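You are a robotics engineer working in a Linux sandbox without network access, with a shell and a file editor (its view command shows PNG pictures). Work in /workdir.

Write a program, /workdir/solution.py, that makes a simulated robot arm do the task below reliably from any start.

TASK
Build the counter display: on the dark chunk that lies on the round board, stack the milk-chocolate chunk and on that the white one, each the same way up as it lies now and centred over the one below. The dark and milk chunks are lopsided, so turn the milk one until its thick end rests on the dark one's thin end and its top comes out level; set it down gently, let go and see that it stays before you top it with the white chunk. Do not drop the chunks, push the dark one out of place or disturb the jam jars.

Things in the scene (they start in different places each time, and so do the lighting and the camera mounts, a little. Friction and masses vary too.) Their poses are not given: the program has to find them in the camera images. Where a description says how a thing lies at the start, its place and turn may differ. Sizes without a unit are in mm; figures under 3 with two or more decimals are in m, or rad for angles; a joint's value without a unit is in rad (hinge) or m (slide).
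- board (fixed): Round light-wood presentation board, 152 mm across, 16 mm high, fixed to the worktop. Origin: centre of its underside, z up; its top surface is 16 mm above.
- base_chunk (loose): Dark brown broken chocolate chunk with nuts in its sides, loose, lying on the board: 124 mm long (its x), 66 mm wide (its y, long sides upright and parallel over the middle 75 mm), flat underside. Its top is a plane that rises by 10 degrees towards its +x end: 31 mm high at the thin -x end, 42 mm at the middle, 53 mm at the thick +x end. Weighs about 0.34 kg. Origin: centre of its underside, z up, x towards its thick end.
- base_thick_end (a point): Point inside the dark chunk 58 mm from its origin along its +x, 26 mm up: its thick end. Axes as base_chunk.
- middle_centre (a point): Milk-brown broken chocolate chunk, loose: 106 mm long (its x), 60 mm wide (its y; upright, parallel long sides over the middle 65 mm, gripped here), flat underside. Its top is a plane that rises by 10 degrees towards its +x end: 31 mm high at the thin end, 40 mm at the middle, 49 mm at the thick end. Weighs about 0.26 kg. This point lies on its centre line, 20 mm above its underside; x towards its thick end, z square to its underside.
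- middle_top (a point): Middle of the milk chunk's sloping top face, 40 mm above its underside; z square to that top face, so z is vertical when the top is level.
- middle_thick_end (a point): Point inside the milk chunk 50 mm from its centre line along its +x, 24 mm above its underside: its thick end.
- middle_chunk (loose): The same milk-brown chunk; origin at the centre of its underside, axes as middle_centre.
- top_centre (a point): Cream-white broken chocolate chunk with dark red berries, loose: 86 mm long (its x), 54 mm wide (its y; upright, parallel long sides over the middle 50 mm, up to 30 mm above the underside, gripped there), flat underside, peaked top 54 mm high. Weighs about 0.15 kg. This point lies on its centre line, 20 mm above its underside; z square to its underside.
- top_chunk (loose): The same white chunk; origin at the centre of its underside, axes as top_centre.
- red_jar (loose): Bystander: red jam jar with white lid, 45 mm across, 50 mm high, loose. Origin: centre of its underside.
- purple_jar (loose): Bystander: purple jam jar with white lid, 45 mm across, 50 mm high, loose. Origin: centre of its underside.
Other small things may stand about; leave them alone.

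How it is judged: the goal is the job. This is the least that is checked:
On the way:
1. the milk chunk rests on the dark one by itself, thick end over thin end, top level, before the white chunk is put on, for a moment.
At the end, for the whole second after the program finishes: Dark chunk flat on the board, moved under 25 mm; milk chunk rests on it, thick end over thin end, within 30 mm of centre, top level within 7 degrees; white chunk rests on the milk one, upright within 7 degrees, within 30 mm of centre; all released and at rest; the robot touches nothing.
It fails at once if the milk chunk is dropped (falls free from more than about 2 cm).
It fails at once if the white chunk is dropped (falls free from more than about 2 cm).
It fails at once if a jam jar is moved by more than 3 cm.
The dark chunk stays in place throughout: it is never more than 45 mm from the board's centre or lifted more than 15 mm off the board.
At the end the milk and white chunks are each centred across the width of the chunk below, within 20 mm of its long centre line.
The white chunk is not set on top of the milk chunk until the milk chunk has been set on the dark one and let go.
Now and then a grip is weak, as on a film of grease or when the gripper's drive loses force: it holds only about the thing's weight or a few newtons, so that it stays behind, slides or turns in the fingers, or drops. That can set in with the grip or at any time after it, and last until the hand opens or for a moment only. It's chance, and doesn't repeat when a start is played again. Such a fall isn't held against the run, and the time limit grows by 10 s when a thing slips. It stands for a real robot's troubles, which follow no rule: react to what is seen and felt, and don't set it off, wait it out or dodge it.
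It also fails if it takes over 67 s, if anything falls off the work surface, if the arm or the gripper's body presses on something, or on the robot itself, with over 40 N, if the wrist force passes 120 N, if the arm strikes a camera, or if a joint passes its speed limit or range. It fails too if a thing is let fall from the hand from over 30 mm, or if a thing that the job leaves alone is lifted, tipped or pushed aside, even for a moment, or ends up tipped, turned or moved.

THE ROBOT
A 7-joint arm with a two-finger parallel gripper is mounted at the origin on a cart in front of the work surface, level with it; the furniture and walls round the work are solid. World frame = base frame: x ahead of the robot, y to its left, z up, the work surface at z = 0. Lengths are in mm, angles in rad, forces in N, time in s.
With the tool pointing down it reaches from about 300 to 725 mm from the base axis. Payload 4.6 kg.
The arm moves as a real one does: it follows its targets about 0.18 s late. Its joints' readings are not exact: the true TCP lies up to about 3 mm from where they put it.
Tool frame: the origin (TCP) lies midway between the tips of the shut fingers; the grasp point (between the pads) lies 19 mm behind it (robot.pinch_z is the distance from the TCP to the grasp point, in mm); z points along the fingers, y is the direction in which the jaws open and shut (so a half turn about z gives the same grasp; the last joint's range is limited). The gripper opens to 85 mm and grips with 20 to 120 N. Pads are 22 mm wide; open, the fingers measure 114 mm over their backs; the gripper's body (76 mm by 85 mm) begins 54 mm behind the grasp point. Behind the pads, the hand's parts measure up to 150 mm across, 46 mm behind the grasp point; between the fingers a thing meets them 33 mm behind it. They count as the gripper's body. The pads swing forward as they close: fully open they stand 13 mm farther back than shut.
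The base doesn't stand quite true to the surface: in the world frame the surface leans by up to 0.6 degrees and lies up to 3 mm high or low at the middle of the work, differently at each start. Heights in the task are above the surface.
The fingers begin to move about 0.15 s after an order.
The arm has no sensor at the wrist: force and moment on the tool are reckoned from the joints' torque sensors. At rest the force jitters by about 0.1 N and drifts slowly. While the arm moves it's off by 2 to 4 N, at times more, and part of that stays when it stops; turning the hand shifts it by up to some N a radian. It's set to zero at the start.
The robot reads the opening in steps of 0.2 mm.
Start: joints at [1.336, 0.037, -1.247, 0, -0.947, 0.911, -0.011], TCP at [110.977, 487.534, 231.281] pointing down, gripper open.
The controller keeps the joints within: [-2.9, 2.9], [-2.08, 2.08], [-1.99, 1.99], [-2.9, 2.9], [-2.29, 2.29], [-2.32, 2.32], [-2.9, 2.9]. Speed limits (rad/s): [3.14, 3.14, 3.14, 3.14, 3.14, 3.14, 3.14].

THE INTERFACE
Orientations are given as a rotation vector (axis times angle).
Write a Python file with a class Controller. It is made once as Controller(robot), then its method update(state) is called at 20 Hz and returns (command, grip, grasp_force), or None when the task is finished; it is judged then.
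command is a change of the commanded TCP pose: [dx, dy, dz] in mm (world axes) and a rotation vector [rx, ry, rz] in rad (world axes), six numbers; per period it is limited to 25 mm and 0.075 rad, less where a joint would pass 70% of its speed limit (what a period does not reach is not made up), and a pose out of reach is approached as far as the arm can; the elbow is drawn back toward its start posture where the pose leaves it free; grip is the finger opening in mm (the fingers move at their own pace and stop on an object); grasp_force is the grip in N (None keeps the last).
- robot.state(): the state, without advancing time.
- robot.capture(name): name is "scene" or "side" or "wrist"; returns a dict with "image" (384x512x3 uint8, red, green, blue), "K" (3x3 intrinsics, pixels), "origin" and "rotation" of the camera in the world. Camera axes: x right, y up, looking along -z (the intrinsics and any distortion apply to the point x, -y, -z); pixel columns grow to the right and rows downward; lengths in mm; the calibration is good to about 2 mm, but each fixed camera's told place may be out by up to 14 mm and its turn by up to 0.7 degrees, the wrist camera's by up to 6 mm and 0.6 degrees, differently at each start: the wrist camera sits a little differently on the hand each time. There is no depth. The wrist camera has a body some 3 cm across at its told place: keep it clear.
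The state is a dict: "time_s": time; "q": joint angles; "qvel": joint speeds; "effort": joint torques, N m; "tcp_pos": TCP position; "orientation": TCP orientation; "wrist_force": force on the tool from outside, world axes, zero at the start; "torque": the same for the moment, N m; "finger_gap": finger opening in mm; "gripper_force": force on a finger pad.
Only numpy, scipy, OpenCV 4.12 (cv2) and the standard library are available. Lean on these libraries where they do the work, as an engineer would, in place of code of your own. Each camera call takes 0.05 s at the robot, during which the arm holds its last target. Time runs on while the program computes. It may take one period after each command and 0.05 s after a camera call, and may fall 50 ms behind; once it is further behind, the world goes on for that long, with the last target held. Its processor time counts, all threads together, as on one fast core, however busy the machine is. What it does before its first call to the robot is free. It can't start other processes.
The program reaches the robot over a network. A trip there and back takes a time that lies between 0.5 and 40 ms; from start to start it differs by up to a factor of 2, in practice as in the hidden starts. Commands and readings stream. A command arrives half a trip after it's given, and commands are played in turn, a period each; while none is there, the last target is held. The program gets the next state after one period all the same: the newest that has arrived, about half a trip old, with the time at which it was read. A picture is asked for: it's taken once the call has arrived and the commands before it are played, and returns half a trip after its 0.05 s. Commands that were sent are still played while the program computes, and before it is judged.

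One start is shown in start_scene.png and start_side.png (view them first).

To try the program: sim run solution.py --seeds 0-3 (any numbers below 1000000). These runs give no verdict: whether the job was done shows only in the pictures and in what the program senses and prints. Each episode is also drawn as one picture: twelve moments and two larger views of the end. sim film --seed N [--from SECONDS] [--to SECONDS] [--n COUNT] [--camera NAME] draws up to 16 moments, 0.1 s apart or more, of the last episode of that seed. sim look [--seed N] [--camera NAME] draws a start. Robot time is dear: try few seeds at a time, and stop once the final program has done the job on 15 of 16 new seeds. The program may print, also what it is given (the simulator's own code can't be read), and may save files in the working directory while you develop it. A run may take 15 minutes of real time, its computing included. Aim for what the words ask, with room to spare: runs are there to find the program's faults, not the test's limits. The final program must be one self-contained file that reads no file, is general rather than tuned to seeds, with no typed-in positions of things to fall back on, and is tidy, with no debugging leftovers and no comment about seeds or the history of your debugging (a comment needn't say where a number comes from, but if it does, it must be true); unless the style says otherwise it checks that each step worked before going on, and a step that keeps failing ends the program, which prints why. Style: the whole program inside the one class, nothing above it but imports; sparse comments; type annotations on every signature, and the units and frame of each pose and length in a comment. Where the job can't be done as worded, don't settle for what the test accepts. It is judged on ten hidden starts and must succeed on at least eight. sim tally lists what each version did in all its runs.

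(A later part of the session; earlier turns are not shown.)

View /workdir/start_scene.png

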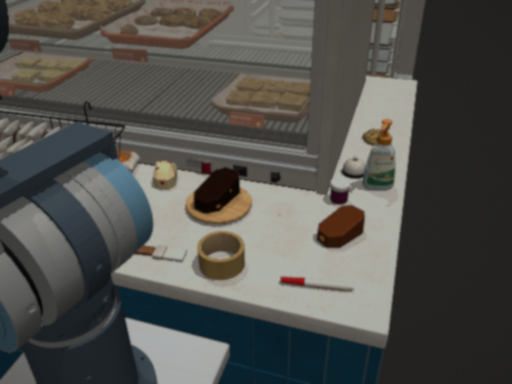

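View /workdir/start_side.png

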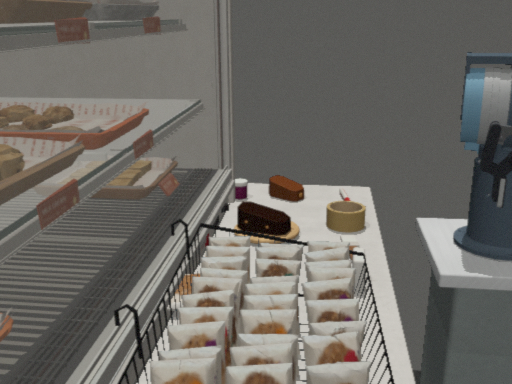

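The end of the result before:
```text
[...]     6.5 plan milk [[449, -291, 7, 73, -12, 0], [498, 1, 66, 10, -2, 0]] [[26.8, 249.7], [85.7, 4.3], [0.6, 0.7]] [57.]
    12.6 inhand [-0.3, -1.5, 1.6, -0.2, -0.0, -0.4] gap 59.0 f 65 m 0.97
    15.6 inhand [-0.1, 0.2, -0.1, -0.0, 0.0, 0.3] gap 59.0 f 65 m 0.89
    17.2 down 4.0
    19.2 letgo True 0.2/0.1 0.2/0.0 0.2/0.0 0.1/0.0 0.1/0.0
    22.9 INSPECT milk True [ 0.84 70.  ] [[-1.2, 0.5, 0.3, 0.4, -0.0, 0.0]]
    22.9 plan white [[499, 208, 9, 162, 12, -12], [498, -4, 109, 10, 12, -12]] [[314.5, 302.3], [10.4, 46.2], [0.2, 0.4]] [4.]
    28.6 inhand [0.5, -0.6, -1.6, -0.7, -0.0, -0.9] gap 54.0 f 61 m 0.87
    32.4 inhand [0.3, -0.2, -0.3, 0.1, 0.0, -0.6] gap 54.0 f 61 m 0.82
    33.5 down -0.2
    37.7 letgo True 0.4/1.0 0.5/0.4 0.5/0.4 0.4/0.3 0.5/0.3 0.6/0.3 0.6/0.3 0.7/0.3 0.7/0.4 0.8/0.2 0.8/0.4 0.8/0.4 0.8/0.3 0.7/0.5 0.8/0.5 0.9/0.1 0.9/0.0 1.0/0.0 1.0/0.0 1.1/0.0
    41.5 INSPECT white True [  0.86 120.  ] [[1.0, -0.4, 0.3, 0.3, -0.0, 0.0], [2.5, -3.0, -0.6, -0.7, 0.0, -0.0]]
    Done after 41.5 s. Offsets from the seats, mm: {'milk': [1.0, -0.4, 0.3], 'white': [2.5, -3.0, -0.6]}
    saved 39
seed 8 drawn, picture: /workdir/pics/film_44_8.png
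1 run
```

```bash
cd /workdir && cat lg.py; python3 lg.py 39 32.2 36.5
```

View /workdir/pics/film_44_8.png

```text
from off import *
import sys
s,l,e=pickle.load(open('d/r_%03d.pkl'%int(sys.argv[1]),'rb'))
for st,c,o in l:
  t=st['time_s']
  if float(sys.argv[2])<t<float(sys.argv[3]): print('%.2f'%t,'%.1f'%c[2],st['tcp_pos'].round(1),st['wrist_force'].round(1),st['torque'],round(st['finger_gap'],1),round(st['gripper_force'],1),round(o,2))
32.24 132.9 [496.9  -3.6 140.5] [-1.2  5.2 -1.2] [ 0.29  0.27 -0.35] 54.0 61.4 0.0
32.29 132.9 [496.7  -3.7 137.9] [-1.3  5.5 -1.6] [ 0.29  0.28 -0.38] 54.0 61.4 0.0
32.34 132.9 [496.7  -3.7 135.9] [-1.2  5.3 -1.6] [ 0.29  0.28 -0.37] 54.0 61.4 0.0
32.39 132.9 [496.7  -3.7 134.7] [-1.6  4.9 -1.5] [ 0.28  0.3  -0.32] 54.0 61.4 0.0
32.44 132.8 [496.7  -3.7 134. ] [-1.9  4.6 -1.7] [ 0.26  0.26 -0.28] 54.0 61.4 0.0
32.57 132.3 [496.9  -3.8 133.4] [-2.4  4.6 -1.7] [ 0.26  0.28 -0.25] 54.0 61.4 0.0
32.62 131.0 [496.9  -3.8 133.3] [-2.7  4.8 -1.7] [ 0.25  0.27 -0.26] 54.0 61.4 0.0
32.67 128.9 [497.   -3.8 133.2] [-2.9  4.9 -1.6] [ 0.25  0.26 -0.24] 54.0 61.4 0.0
32.72 126.1 [497.   -3.7 133. ] [-2.6  4.5 -1.5] [ 0.26  0.29 -0.24] 54.0 61.4 0.0
32.77 123.0 [497.   -3.7 132.5] [-2.6  4.4 -1.3] [ 0.26  0.3  -0.24] 54.0 61.4 0.0
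32.82 120.2 [497.1  -3.9 131.5] [-2.   4.2 -1.2] [ 0.24  0.28 -0.24] 54.0 61.4 0.0
32.87 118.1 [497.1  -4.  129.9] [-2.4  3.9 -1.7] [ 0.21  0.26 -0.2 ] 54.0 61.4 0.0
32.92 116.8 [497.1  -4.  127.7] [-2.4  4.1 -1.7] [ 0.21  0.24 -0.2 ] 54.0 61.4 0.0
32.97 116.3 [497.   -3.8 125.2] [-2.4  4.1 -1.3] [ 0.25  0.29 -0.22] 54.0 61.4 0.0
33.02 116.2 [496.8  -3.6 122.7] [-2.3  5.  -1.8] [ 0.25  0.27 -0.29] 54.0 61.4 0.0
33.07 116.2 [496.7  -3.6 120.5] [-2.7  5.6 -1.8] [ 0.28  0.29 -0.32] 54.0 61.4 0.0
33.12 116.2 [496.6  -3.6 118.9] [-2.   5.6 -1.5] [ 0.27  0.29 -0.35] 54.0 61.4 0.0
33.17 116.2 [496.6  -3.7 117.8] [-1.7  5.2 -1.5] [ 0.27  0.28 -0.34] 54.0 61.4 0.0
33.22 115.8 [496.6  -3.8 117.2] [-1.8  5.2 -1.3] [ 0.28  0.28 -0.34] 54.0 61.4 0.0
33.27 115.5 [496.7  -3.8 116.9] [-1.9  5.  -1.5] [ 0.26  0.29 -0.32] 54.0 61.4 0.0
33.32 115.1 [496.9  -3.8 116.8] [-1.9  5.2 -0.9] [ 0.26  0.25 -0.33] 53.0 37.4 0.0
33.37 114.8 [496.9  -3.9 116.6] [-2.3  4.7  0.6] [ 0.2   0.24 -0.32] 53.0 37.6 0.0
33.42 116.4 [496.9  -3.9 116.4] [-2.8  4.8  2.6] [ 0.14  0.23 -0.35] 53.0 37.8 0.0
33.47 116.3 [497.   -3.9 116.2] [-2.6  4.5  3.1] [ 0.08  0.18 -0.36] 53.0 38.1 53.14
33.59 116.3 [497.1  -3.9 116. ] [-2.6  4.4  3.4] [ 0.07  0.13 -0.35] 53.0 38.3 53.18
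33.64 116.3 [497.1  -3.9 116. ] [-2.5  3.8  3.5] [ 0.01  0.11 -0.35] 53.0 38.3 53.22
33.69 116.2 [497.   -3.8 116. ] [-2.4  3.7  3.6] [-0.02  0.08 -0.35] 53.0 38.3 53.26
33.74 116.2 [497.   -3.8 116. ] [-1.8  4.   3.3] [-0.01  0.02 -0.35] 53.0 38.3 53.3
33.79 116.1 [496.9  -3.8 115.9] [-1.7  4.2  4.1] [ 0.1  -0.03 -0.31] 53.0 38.4 53.34
33.84 116.1 [496.9  -3.8 115.9] [-1.7  4.5  3.4] [ 0.09  0.   -0.32] 53.0 38.4 53.38
33.89 116.1 [496.8  -3.8 115.9] [-1.5  4.3  2.8] [ 0.11  0.02 -0.31] 53.0 38.3 53.42
33.94 116.0 [496.7  -3.8 115.9] [-1.7  4.4  2.5] [ 0.13  0.04 -0.3 ] 53.0 38.2 53.46
33.99 116.0 [496.7  -3.8 115.9] [-1.6  4.4  2.2] [ 0.15  0.05 -0.3 ] 53.0 38.2 53.5
34.04 115.9 [496.7  -3.8 115.9] [-1.6  4.5  1.9] [ 0.15  0.05 -0.31] 53.0 38.2 53.54
34.09 115.9 [496.6  -3.8 115.9] [-1.8  4.7 -1.4] [ 0.25  0.24 -0.3 ] 53.4 21.6 53.58
34.14 115.9 [496.6  -3.7 115.9] [-1.8  4.7 -1.5] [ 0.24  0.24 -0.29] 53.6 17.4 53.62
34.19 115.8 [496.6  -3.7 115.9] [-1.8  4.6 -1.6] [ 0.25  0.25 -0.29] 53.6 16.1 53.66
34.24 115.8 [496.6  -3.7 115.9] [-1.7  4.6 -1.4] [ 0.26  0.25 -0.28] 53.6 14.8 53.7
34.29 115.7 [496.6  -3.7 115.9] [-1.7  4.7 -1.5] [ 0.25  0.27 -0.29] 53.6 13.5 53.74
34.34 115.7 [496.6  -3.7 115.9] [-1.7  4.7 -1.4] [ 0.24  0.27 -0.29] 53.6 12.3 53.78
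34.39 115.7 [496.6  -3.7 115.9] [-1.7  4.8 -1.7] [ 0.25  0.27 -0.29] 53.6 11.0 53.82
34.44 115.6 [496.6  -3.7 115.9] [-1.7  4.7 -1.4] [ 0.24  0.27 -0.28] 53.8 9.8 53.83
34.49 115.6 [496.6  -3.7 115.9] [-1.8  4.7 -1.6] [ 0.24  0.26 -0.29] 53.8 8.6 53.85
34.54 115.5 [496.6  -3.7 115.9] [-1.9  4.8 -1.4] [ 0.24  0.27 -0.28] 53.8 7.4 53.86
34.59 115.5 [496.6  -3.7 115.9] [-1.7  4.7 -1.4] [ 0.25  0.27 -0.28] 53.8 6.3 53.88
34.64 115.5 [496.6  -3.7 115.9] [-1.6  4.7 -1.5] [ 0.25  0.27 -0.29] 53.8 5.7 53.89
34.69 115.4 [496.6  -3.7 115.9] [-1.9  4.7 -1.6] [ 0.23  0.26 -0.29] 53.8 5.3 53.91
34.74 115.4 [496.6  -3.7 115.9] [-1.7  4.7 -1.5] [ 0.25  0.25 -0.29] 53.8 4.9 53.93
34.79 115.3 [496.6  -3.7 115.9] [-1.8  4.9 -1.5] [ 0.24  0.27 -0.3 ] 53.8 4.5 53.95
34.84 115.3 [496.6  -3.7 115.8] [-1.7  4.7 -1.4] [ 0.24  0.26 -0.27] 54.0 4.1 53.97
34.89 115.3 [496.6  -3.7 115.7] [-1.9  4.7 -0.7] [ 0.22  0.24 -0.29] 54.0 3.8 53.99
34.94 115.2 [496.6  -3.7 115.7] [-1.8  4.6 -0.4] [ 0.21  0.24 -0.3 ] 54.0 3.4 54.02
34.99 115.2 [496.6  -3.7 115.7] [-2.1  4.3  0.4] [ 0.2   0.25 -0.3 ] 54.0 3.0 54.05
35.04 115.1 [496.6  -3.7 115.6] [-2.2  4.4  0.8] [ 0.18  0.24 -0.31] 54.0 2.6 54.08
35.09 115.1 [496.6  -3.7 115.6] [-2.3  4.6  1.8] [ 0.18  0.24 -0.31] 54.0 2.1 54.11
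35.14 115.1 [496.6  -3.7 115.6] [-1.9  4.   1.3] [ 0.13  0.21 -0.33] 54.0 1.7 54.14
35.19 115.1 [496.7  -3.7 115.5] [-1.9  4.1  1.1] [ 0.13  0.19 -0.31] 54.0 1.3 54.16
35.24 115.1 [496.7  -3.7 115.4] [-1.9  4.1  0.6] [ 0.14  0.18 -0.31] 54.0 1.0 54.19
35.38 115.1 [496.7  -3.7 115.3] [-1.6  4.2 -0.1] [ 0.17  0.19 -0.3 ] 54.2 0.4 54.23
35.50 115.1 [496.6  -3.7 115.2] [-1.5  4.3  0.1] [ 0.19  0.2  -0.3 ] 54.2 0.4 54.27
35.62 115.1 [496.6  -3.7 115.2] [-1.7  4.4 -0.1] [ 0.19  0.23 -0.29] 54.2 0.3 54.32
35.76 115.1 [496.7  -3.7 115.2] [-1.7  4.5  0. ] [ 0.22  0.24 -0.29] 54.2 0.3 54.38
35.88 115.1 [496.7  -3.8 115.2] [-1.8  4.4 -0. ] [ 0.21  0.25 -0.29] 54.2 0.3 54.45
36.01 115.1 [496.7  -3.8 115.3] [-2.   4.6 -0.1] [ 0.2   0.23 -0.31] 54.4 0.3 54.53
36.13 115.1 [496.7  -3.8 115.3] [-1.6  4.5  0. ] [ 0.2   0.22 -0.31] 54.4 0.3 54.61
36.26 115.1 [496.8  -3.8 115.3] [-1.8  4.6 -0.2] [ 0.19  0.22 -0.31] 54.4 0.4 54.7
36.39 115.1 [496.8  -3.8 115.3] [-1.8  4.5 -0.2] [ 0.19  0.21 -0.31] 54.6 0.2 54.8
```

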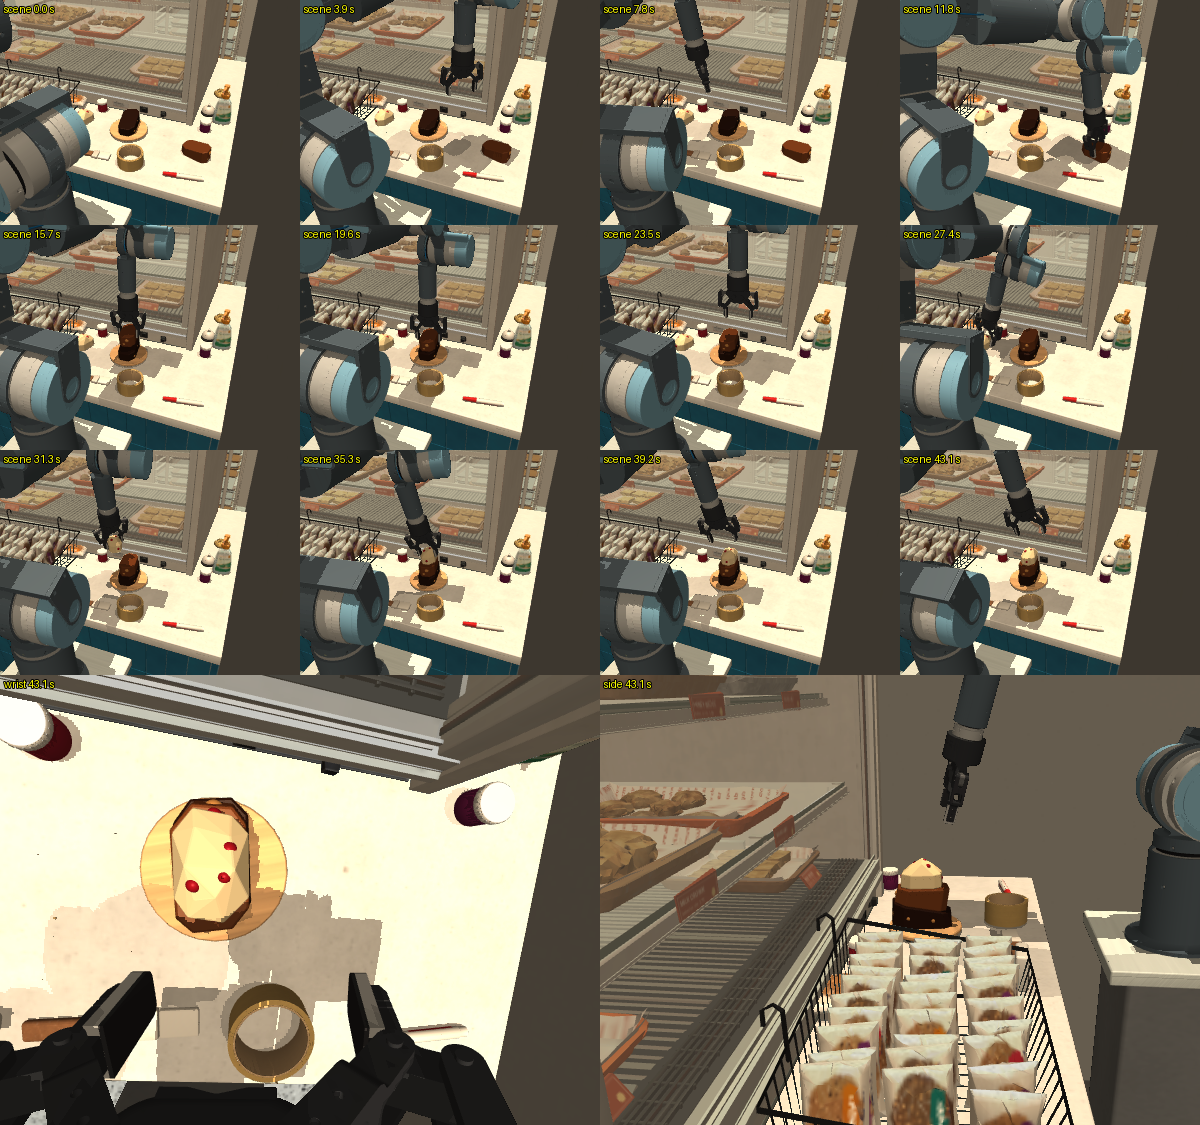

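```bash
cd /workdir && md5sum solution.py && sim run solution.py --seeds 200-203 | cut -c1-220
```

```text
7bc7e8b2510bae88010193a03051f566  solution.py
seed 200: ran (38.08 s, 1.18 s of it while the program computed)
  peaks (forces smoothed over 0.04 s; joint_speed as a share of its limit): {'wrist_N': 18.57, 'joint_speed': 0.64}
  printed:
    Done after 36.7 s. Offsets from the seats, mm: {'milk': [-0.6, 0.2, 0.3], 'white': [1.0, -0.4, 0.2]}
seed 201: ran (40.57 s, 1.18 s of it while the program computed)
  peaks (forces smoothed over 0.04 s; joint_speed as a share of its limit): {'wrist_N': 15.43, 'joint_speed': 0.64}
  printed:
    Done after 39.1 s. Offsets from the seats, mm: {'milk': [-0.6, -2.9, 1.0], 'white': [-0.9, -3.0, 0.6]}
seed 202: ran (40.56 s, 1.53 s of it while the program computed)
  peaks (forces smoothed over 0.04 s; joint_speed as a share of its limit): {'wrist_N': 16.1, 'joint_speed': 0.64}
  printed:
    Done after 39.1 s. Offsets from the seats, mm: {'milk': [1.4, 0.2, 0.0], 'white': [0.2, -0.9, 0.1]}
seed 203: stopped at 67.00 s: out of time (67.0 s, 4.67 s of it while the program computed)
  peaks (forces smoothed over 0.04 s; joint_speed as a share of its limit): {'wrist_N': 28.01, 'joint_speed': 0.67}
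  printed:
    The white chunk began to slide; catching it.
    The white chunk slipped out of the hand.
    The milk chunk began to slide; catching it.
seed 200 drawn, picture: /workdir/pics/film_48_200.png
seed 201 drawn, picture: /workdir/pics/film_48_201.png
seed 202 drawn, picture: /workdir/pics/film_48_202.png
seed 203 drawn, picture: /workdir/pics/film_48_203.png
4 run
```

View /workdir/pics/film_48_203.png

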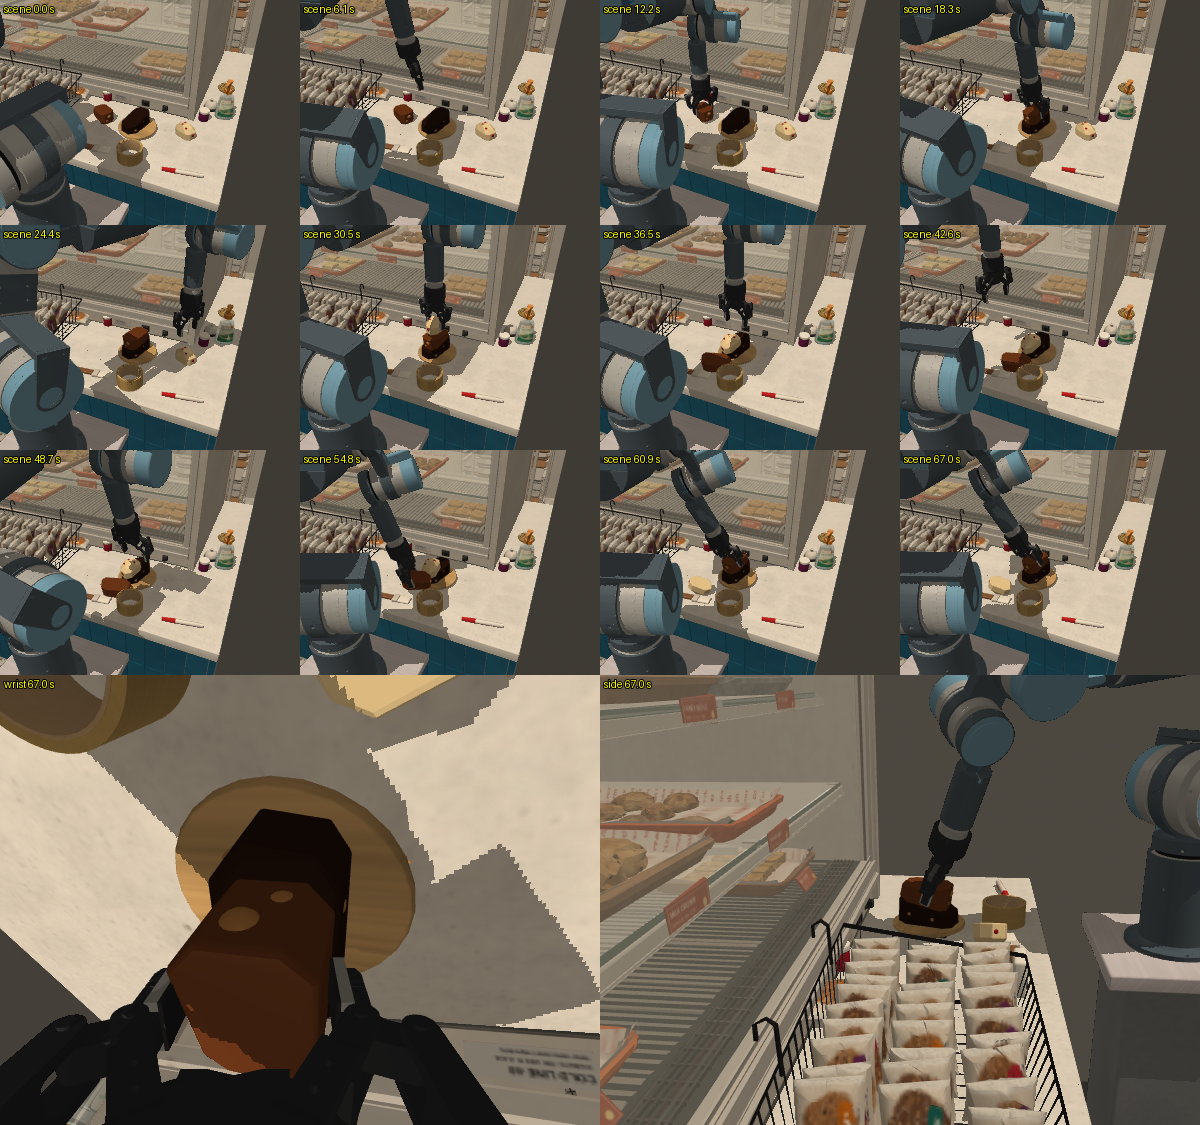

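```bash
cd /workdir && cat zf.py; sim film --seed 203 --from 31 --to 35.5 --n 16 --camera side; sim film --seed 203 --from 31 --to 35.5 --n 16 --camera wrist
```

```bash
cd /workdir && sim run dbg.py --seeds 203 | cut -c1-300
```

```text
import sys,subprocess,cv2,numpy as np
seed,a,b,cam=sys.argv[1:5]
o=subprocess.run(f'sim film --seed {seed} --from {a} --to {b} --n 16 --camera {cam}',shell=True,capture_output=True,text=True).stdout.split()[-1]
im=cv2.imread(o);x,y,w,h=map(int,sys.argv[5:9]);T=[im[225*(i//4):,300*(i%4):] for i in range(im.shape[0]//225*4)]
T=[np.vstack([cv2.resize(t[:14,:80],(360,40)),cv2.resize(t[y:y+h,x:x+w],(360,360*h//w),interpolation=2)]) for t in T]
cv2.imwrite('m.png',(255*(np.vstack([np.hstack(T[i:i+4]) for i in range(0,len(T),4)])/255)**.6).astype('u1'))
picture: /workdir/pics/part_11_203.png
picture: /workdir/pics/part_12_203.png
```

```text
seed 203: stopped at 41.57 s: the force at the wrist passed 120 N (41.57 s, 1.68 s of it while the program computed)
  peaks (forces smoothed over 0.04 s; joint_speed as a share of its limit): {'wrist_N': 122.08, 'joint_speed': 0.67}
  printed:
    6.6 located 4 [('dark', [482.4, -31.2, 16.4, -15.3], 0.88, 183), ('milk', [502.5, 126.2, -0.7, -125.5], 0.92, 137), ('white', [523.2, -222.1, -0.3, -115.1], 0.94, 109)]
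    6.6 plan milk [[500, 123, 6, 55, 0, 0], [483, -31, 65, -15, 10, 0]] [[345.7, 233.9], [32.6, 59.4], [0.6, 0.4]] [40.]
    12.2 inhand [1.2, -0.7, 0.2, -0.3, 0.0, 0.6] gap 59.2 f 65 m 0.89
    14.8 inhand [-0.2, -0.2, -0.0, -0.0, -0.0, -0.4] gap 59.2 f 65 m 0.86
    16.4 down 4.1
    18.5 letgo False 0.4/1.1 0.5/0.5 0.6/0.4 0.6/0.1 1.5/0.0 4.3/0.0
    The milk chunk began to slide; catching it.
    19.0 inhand [9.7, 0.0, -0.8, -0.4, 0.0, 0.3] gap 59.8 f 20 m 0.90
    21.1 down 4.6
    22.7 letgo False 0.1/0.6 0.3/0.5 0.3/0.3 0.6/0.0 1.7/0.0 4.3/0.0 8.3/0.0
    The milk chunk began to slide; catching it.
    23.1 inhand [12.0, 0.1, -1.2, 0.2, -0.0, 0.1] gap 59.6 f 21 m 0.86
    25.4 down 5.1
    26.8 letgo False -0.0/0.7 0.0/0.1 0.8/0.0 3.0/0.0 6.6/0.0
    The milk chunk began to slide; catching it.
    27.3 inhand [0.0, -0.0, 0.0, 0.0, 0.0, 0.0] gap 38.4 f 15 m 0.00
    30.2 down 10.4
    The milk chunk slipped out of the hand.
    37.6 located 4 [('dark', [485.1, -38.7, 16.5, -22.1], 0.81, 179), ('milk', [388.7, -15.6, 25.1, 151.8, 31.4, -1.6], 0.93, 128), ('white', [523.2, -222.1, -0.3, -115.1], 0.94, 109)]
    37.6 plan milk [[374, -9, 28, -28, 7, -2], [478, -37, 68, -22, -14, -3]] [[267.4, 194.1], [169.4, 13.7], [0.1, 0.9]] [20.]
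seed 203 drawn, picture: /workdir/pics/film_49_203.png
1 run
```

View /workdir/pics/part_11_203.png

```bash
cd /workdir && ls -lt | head -50; ls d; sim tally | tail -40
```

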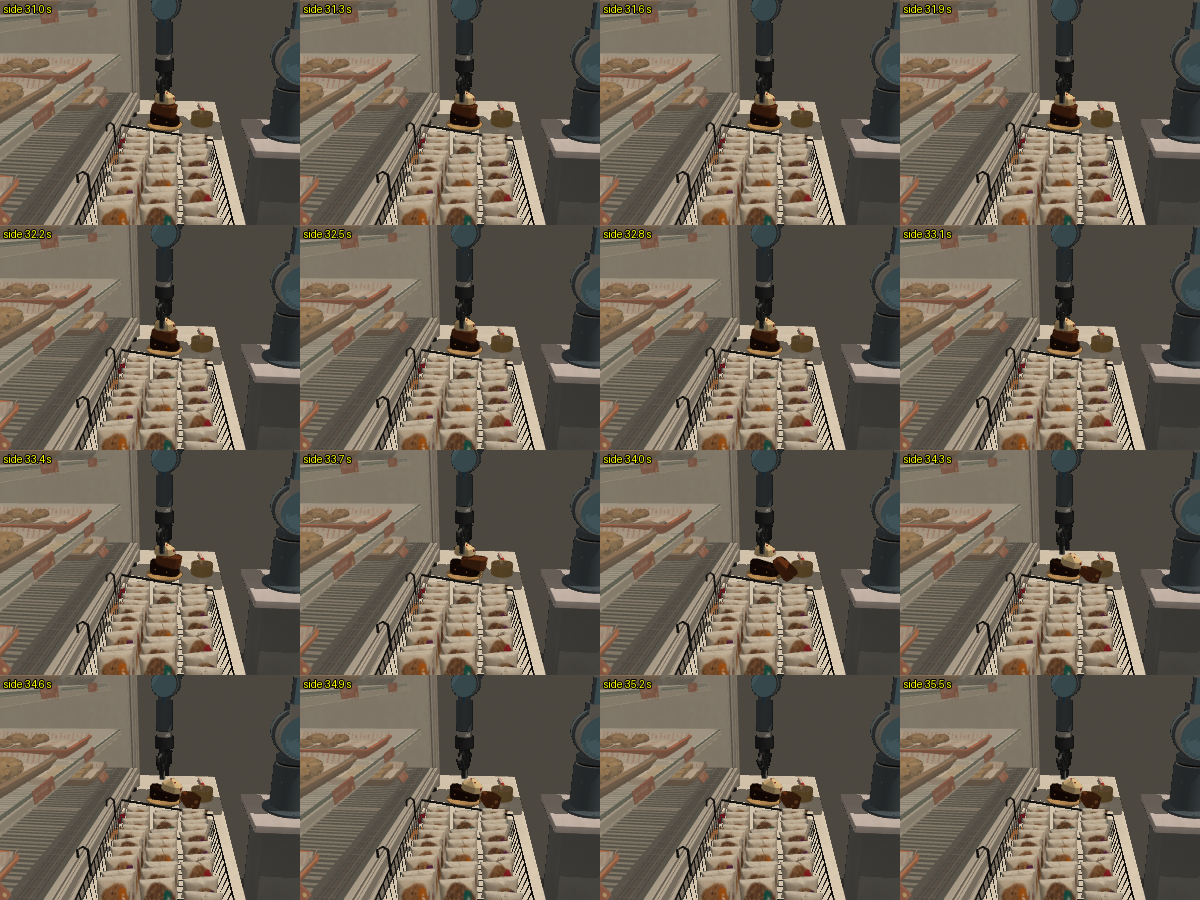

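```text
total 7084
drwxr-xr-x 2 agent agent    4096 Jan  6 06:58 pics
drwxr-xr-x 2 agent agent    4096 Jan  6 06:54 d
-rw-r--r-- 1 agent agent   54292 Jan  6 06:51 dbg.py
-rw-r--r-- 1 agent agent   51675 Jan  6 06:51 solution.py
-rw-r--r-- 1 agent agent    1314 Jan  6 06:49 neg.py
-rw-r--r-- 1 agent agent    2777 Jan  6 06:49 mk.py
-rw-r--r-- 1 agent agent    1508 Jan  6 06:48 reg.py
-rw-r--r-- 1 agent agent 1976329 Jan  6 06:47 m.png
-rw-r--r-- 1 agent agent     743 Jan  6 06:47 cls.py
-rw-r--r-- 1 agent agent     648 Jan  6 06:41 insp.py
-rw-r--r-- 1 agent agent 4295802 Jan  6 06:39 m2.png
-rw-r--r-- 1 agent agent    1870 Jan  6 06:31 off.py
-rw-r--r-- 1 agent agent   43309 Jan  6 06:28 ex5.py
-rw-r--r-- 1 agent agent   45040 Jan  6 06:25 ex4.py
-rw-r--r-- 1 agent agent   44092 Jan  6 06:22 ex3.py
-rw-r--r-- 1 agent agent   45813 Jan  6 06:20 ex2.py
-rw-r--r-- 1 agent agent     328 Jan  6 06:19 lg.py
-rw-r--r-- 1 agent agent     553 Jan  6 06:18 zf.py
-rw-r--r-- 1 agent agent     908 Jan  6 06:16 mc.py
-rw-r--r-- 1 agent agent     690 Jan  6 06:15 ih.py
-rw-r--r-- 1 agent agent   43997 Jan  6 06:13 ex1.py
-rw-r--r-- 1 agent agent    1103 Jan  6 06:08 show.py
-rw-r--r-- 1 agent agent    1579 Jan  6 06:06 ber.py
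-rw-r--r-- 1 agent agent    3084 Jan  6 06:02 fit0.pkl
-rw-r--r-- 1 agent agent    5837 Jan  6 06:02 fit0.py
-rw-r--r-- 1 agent agent    1816 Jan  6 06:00 stats.py
-rw-r--r-- 1 agent agent     812 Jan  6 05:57 seg.py
-rw-r--r-- 1 agent agent    2103 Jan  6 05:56 p3.py
-rw-r--r-- 1 agent agent    1715 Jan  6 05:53 p2.py
-rw-r--r-- 1 agent agent    1743 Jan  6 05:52 kin.py
-rw-r--r-- 1 agent agent    1214 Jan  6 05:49 fk.py
-rw-r--r-- 1 agent agent    2222 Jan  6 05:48 p1.py
-rw-r--r-- 1 agent agent     499 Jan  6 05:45 u.py
-rw-r--r-- 1 agent agent     470 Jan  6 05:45 p0.py
-rw-r--r-- 1 agent agent  219749 Jan  1  1970 start_scene.png
-rw-r--r-- 1 agent agent  308794 Jan  1  1970 start_side.png
p0.pkl
p1.pkl
r_009.pkl
r_010.pkl
r_011.pkl
r_012.pkl
r_013.pkl
r_014.pkl
r_015.pkl
r_016.pkl
r_017.pkl
r_018.pkl
r_019.pkl
r_020.pkl
r_021.pkl
r_022.pkl
r_023.pkl
r_024.pkl
r_025.pkl
r_026.pkl
r_027.pkl
r_028.pkl
r_029.pkl
r_030.pkl
r_031.pkl
r_032.pkl
r_033.pkl
r_034.pkl
r_035.pkl
r_036.pkl
r_037.pkl
r_038.pkl
r_039.pkl
s_2.pkl
s_3.pkl
s_4.pkl
s_5.pkl
s_6.pkl
s_7.pkl
s_8.pkl
versions 1-6: 12 runs
version 7, dbg.py: 2 runs, on seeds 0-1; peak wrist force 26 N, highest fall 17 mm, largest shift of a thing to be left alone 1 mm
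version 8, ex1.py: 1 runs, on seeds 1; peak wrist force 18 N, highest fall 0 mm, largest shift of a thing to be left alone 8 mm
version 9, ex1.py: 1 runs, on seeds 1; peak wrist force 18 N, highest fall 0 mm, largest shift of a thing to be left alone 6 mm
version 10, dbg.py: 4 runs, on seeds 0-3; peak wrist force 32 N, highest fall 7 mm, largest shift of a thing to be left alone 1 mm
version 11, ex2.py: 1 runs, on seeds 3; peak wrist force 29 N, highest fall 0 mm, largest shift of a thing to be left alone 3 mm
version 12, ex3.py: 2 runs, on seeds 0,3; peak wrist force 29 N, highest fall 0 mm, largest shift of a thing to be left alone 24 mm
version 13, ex4.py: 1 runs, on seeds 3; peak wrist force 17 N, highest fall 0 mm, largest shift of a thing to be left alone 2 mm
version 14, ex5.py: 1 runs, on seeds 3; peak wrist force 1 N, highest fall 0 mm, largest shift of a thing to be left alone 0 mm
version 15, dbg.py: 9 runs, on seeds 3-5,8-9,13-14,21,25; peak wrist force 48 N, highest fall 0 mm, largest shift of a thing to be left alone 0 mm
version 16, dbg.py: 8 runs, on seeds 8-9,100-105; peak wrist force 29 N, highest fall 0 mm, largest shift of a thing to be left alone 1 mm
version 17, dbg.py: 3 runs, on seeds 8,105,203; peak wrist force 122 N, highest fall 2 mm, largest shift of a thing to be left alone 15 mm
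version 18, solution.py as it stands: 4 runs, on seeds 200-203; peak wrist force 28 N, highest fall 23 mm, largest shift of a thing to be left alone 2 mm
```

```bash
cd /workdir && for f in ex1 ex2 ex3 ex4 ex5; do echo "=== $f"; n=$(grep -n '^class Controller' $f.py | tail -1 | cut -d: -f1); tail -n +$n $f.py | tail -45 | cut -c1-260; done
```

```text
=== ex1
class Controller(Dbg):
    TR=[(15,1,0,0,0),(15,1,2,0,0),(15,1,0,2,0),(15,1,-2,0,0),(15,1,0,0,0),(3,1,0,0,0),(3,1,2,0,0),(3,1,0,-2,0)]
    def meas(s,guess):
        v=s._look();v['free'][:]=True;v['free'][-30:]=False
        return s._fit([v],{'milk':guess},np.array([30,3,.3,.002,.002,.05]),(25,12,5))['milk']
    def _job(s):
        yield from s._survey()
        pick,goal,held=s._plan('milk')
        s.opening=78;yield from s._travel(s._backed_off(pick),95);yield from s._settle()
        yield from s._move(pick,130);yield from s._settle();yield from s._grip('milk')
        seat=s._seat('milk')
        yield from s._travel(s._raised(s._stance_of(seat@np.linalg.inv(held)),10),105)
        for pre,slow,pitch,roll,yaw in s.TR:
            g=seat@s._pose((0,0,0),np.radians([roll,pitch,yaw]))
            yield from s._move(s._raised(s._stance_of(g@np.linalg.inv(held)),8),100);yield from s._settle()
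            f0=s.state['wrist_force'][2]
            yield from s._set_down(15)
            F=[]
            if pre<10:
                for i in range(30):
                    F.append(round(s.state['wrist_force'][2]-f0,1))
                    if F[-1]<pre+6: break
                    yield s._step(s._raised(s.stance,.2))
                yield from s._hold(3)
            f=s.state['wrist_force'][2]-f0
            p0=s._tcp()@held;p0[:3,:3]=(seat@s._pose(turn=(0,0,np.radians(yaw))))[:3,:3];p0=s.meas(p0);G=[]
            if slow:
                gap=s.state['finger_gap']
                for i in range(30):
                    s.opening=gap-.1+.06*i;yield from s._hold(1);G.append((round(s.state['wrist_force'][2]-f0),round(s.state['gripper_force'])))
            s.opening=76;D=[];p=p0
            for i in range(2):
                yield from s._hold(8);p=s.meas(p);D.append(desc(np.linalg.inv(p0)@p)[0])
            s.say('trial',(pre,slow,pitch,roll,yaw),'f %.1f'%f,'slide',D,'start',desc(np.linalg.inv(seat)@p0)[0],np.array(G).T.tolist())
            p=seat@s._pose((desc(np.linalg.inv(seat)@p)[0],0,desc(np.linalg.inv(seat)@s._tcp()@held)[2]),(0,0,np.radians(yaw)))
            yield from s._move(s._stance_of(p@np.linalg.inv(held)),100);yield from s._hold(3);yield from s._grip('milk')
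            yield from s._move(s._raised(s.stance,8),100)
            if s.state['time_s']>60: return
=== ex2
        return s._fit([v],{'milk':guess},np.array([30,3,.05,.001,.001,.03]),(25,12,5))['milk']
    def drag(s,d):
        out=[]
        for sg,n in ((1,14),(-1,28),(1,14)):
            F=[]
            for i in range(n):
                yield s._step(s.stance+np.r_[sg*.5*d,0,0,0]);F.append(s.state['wrist_force'])
            out.append(np.mean(F[-4:],0))
        return np.array(out)
    def _job(s):
        yield from s._survey()
        pick,goal,held=s._plan('milk')
        s.opening=78;yield from s._travel(s._backed_off(pick),95);yield from s._settle()
        yield from s._move(pick,130);yield from s._settle();yield from s._grip('milk')
        seat=s._seat('milk')
        yield from s._travel(s._raised(s._stance_of(seat@np.linalg.inv(held)),6),110);yield from s._settle()
        a=yield from s.drag(seat[:3,0])
        yield from s._set_down(15)
        b=yield from s.drag(seat[:3,0]);print('drag (along downhill, across, normal)',((b-a)@seat[:3,:3]).round(2).tolist())
        yield from s._move(s._raised(s.stance,8),100)
        for press,yaw,up,side in s.TR:
            held=s._in_hand('milk',held)
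            g=seat@s._pose((-up,side,0),np.radians([0,0,yaw]))
            yield from s._move(s._raised(s._stance_of(g@np.linalg.inv(held)),5),100);yield from s._settle()
            f0=s.state['wrist_force'][2]
            yield from s._set_down(15)
            p0=s._tcp()@held;p0=s.meas(s._look(),p0);G=[];s.opening=s.state['finger_gap']+.2
            for i in range(45):
                s.opening+=.06;yield s._step(s._raised(s.stance,-press));G.append((round(s.state['wrist_force'][2]-f0),round(s.state['gripper_force'])))
                if s.state['gripper_force']<.5: break
            S=[]
            for i in range(5):
                s.opening+=.1 if i<4 else -60;S.append((s.state['time_s'],s.robot.capture('wrist')));yield from s._hold(1)
            yield from s._hold(3);S.append((s.state['time_s'],s.robot.capture('wrist')));yield from s._hold(3)
            real=s.robot;p=p0;D=[]
            for t,c in S:
                s.robot=type('R',(),{'capture':lambda _,n:c})();p=s.meas(s._look(),p);D.append((round(t-S[0][0],2),desc(np.linalg.inv(p0)@p)[0]))
            s.robot=real
            s.say('trial',(press,yaw,up,side),D,np.array(G).T[:,6:].tolist())
            held=np.linalg.inv(s._tcp())@p
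            if abs(D[-1][1])>4 or True:
                # shift the hand back to the chunk's middle is not possible while it slides; keep the grip
                pass
            yield from s._move(s._raised(s.stance,8),100);yield from s._settle()
            if s.state['time_s']>58 or s.state['finger_gap']<50: return
=== ex3
class Controller(Dbg):
    def drag(s,d,n,N,f0):
        out=[]
        for sg,k in ((1,16),(-1,30),(1,30),(-1,16)):
            F=[]
            for i in range(k):
                dz=0 if N is None else np.clip(((s.state['wrist_force']-f0)@n-N)*.008,-.25,.25)
                yield s._step(s.stance+np.r_[sg*.4*d+dz*n,0,0,0]);F.append(s.state['wrist_force'])
            out.append(np.mean(F[-8:],0))
        return np.array(out)
    def _job(s):
        v=yield from s._tour(s.SURVEY);s._locate_all(v)
        pick,goal,held=s._plan('milk')
        s.opening=78;yield from s._travel(s._backed_off(pick),95);yield from s._settle()
        yield from s._move(pick,130);yield from s._settle();yield from s._grip('milk')
        seat=s._seat('milk');R=seat[:3,:3]
        yield from s._travel(s._raised(s._stance_of(seat@np.linalg.inv(held)),6),110);yield from s._settle()
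        a=yield from s.drag(R[:,0],R[:,2],None,0);f0=a.mean(0)
        yield from s._set_down(15)
        for N in (12,24):
            b=yield from s.drag(R[:,0],R[:,2],N,f0);x=(b-a)@R;print(x.round(2).tolist(),(x[:,0]/x[:,2]).round(3))
=== ex4
class Controller(Dbg):
    TR=[(8,0,0,0,0),(8,12,0,0,0),(8,0,20,0,0),(4,0,0,0,-2)]
    def meas(s,guess):
        v=s._look();v['free'][:]=True;v['free'][-62:]=False
        return s._fit([v],{'milk':guess},np.array([30,3,.05,.001,.001,.03]),(16,6))['milk']
    def _job(s):
        v=yield from s._tour(s.SURVEY);s._locate_all(v)
        pick,goal,held=s._plan('milk')
        held=s._pose((0,0,0))@held@s._pose((-14,0,0));pick=s._stance_of(s.chunks['milk']@np.linalg.inv(held))
        s.opening=78;yield from s._travel(s._backed_off(pick),95);yield from s._settle()
        yield from s._move(pick,130);yield from s._settle();yield from s._grip('milk')
        seat=s._seat('milk')
        yield from s._travel(s._raised(s._stance_of(seat@np.linalg.inv(held)),8),110);yield from s._settle()
        for N,yaw,up,side,pitch in s.TR:
            held=s._in_hand('milk',held)
            g=seat@s._pose((-up,side,0),np.radians([0,pitch,yaw]))
            yield from s._move(s._raised(s._stance_of(g@np.linalg.inv(held)),5),100);yield from s._settle()
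            f0=s.state['wrist_force'][2]
            yield from s._set_down(15)
            p0=s.meas(s._tcp()@held);G=[];s.opening=s.state['finger_gap']+.2;p=p0;D=[];q=0
            for i in range(90):
                gf=s.state['gripper_force'];f=s.state['wrist_force'][2]-f0
                s.opening+=.06 if gf>15 or q>3 else .012
                yield s._step(s._raised(s.stance,-.12 if f<2.6+min(N,gf*.6) and gf>2 else 0));G.append((round(f,1),round(gf,1)))
                if gf<.3:
                    q+=1;p=s.meas(p);D.append((round(s.state['time_s'],2),desc(np.linalg.inv(p0)@p)[0]))
                    if abs(D[-1][1])>2.5 or q>10: break
            yield from s._grip('milk');p=s.meas(p)
            s.say('trial',(N,yaw,up,side,pitch),D,desc(np.linalg.inv(p0)@p),np.array(G).T[:,6::2].tolist())
            held=np.linalg.inv(s._tcp())@p
            yield from s._move(s._raised(s.stance,8),100);yield from s._settle()
            if s.state['time_s']>56 or s.state['finger_gap']<58: return
=== ex5
class Controller(Dbg):
    def _job(s):
        for a in [(450,100,200,.3,.2,0),(440,0,140,0,.42,0),(410,0,140,0,.5,0),(400,0,140,.5,.55,0)]:
            a=np.array(a,float);yield from s._move(a);yield from s._hold(10)
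            print(a,(s._stance_of(s._tcp())-a).round(3),s.state['q'].round(3),s._arm(a[None])[0].round(3))
```

```bash
cd /tmp/bash_jobs.*/ && for f in $(grep -lE "drag \(along|trial \(|^ +\[\[[-0-9., ]+\], \[.*\] \[" */stdout | xargs ls -tr); do echo "== $f"; cut -c1-520 $f | head -40; done
```

```text
== ee8d383bc3a4
cut: ee8d383bc3a4: Is a directory
```

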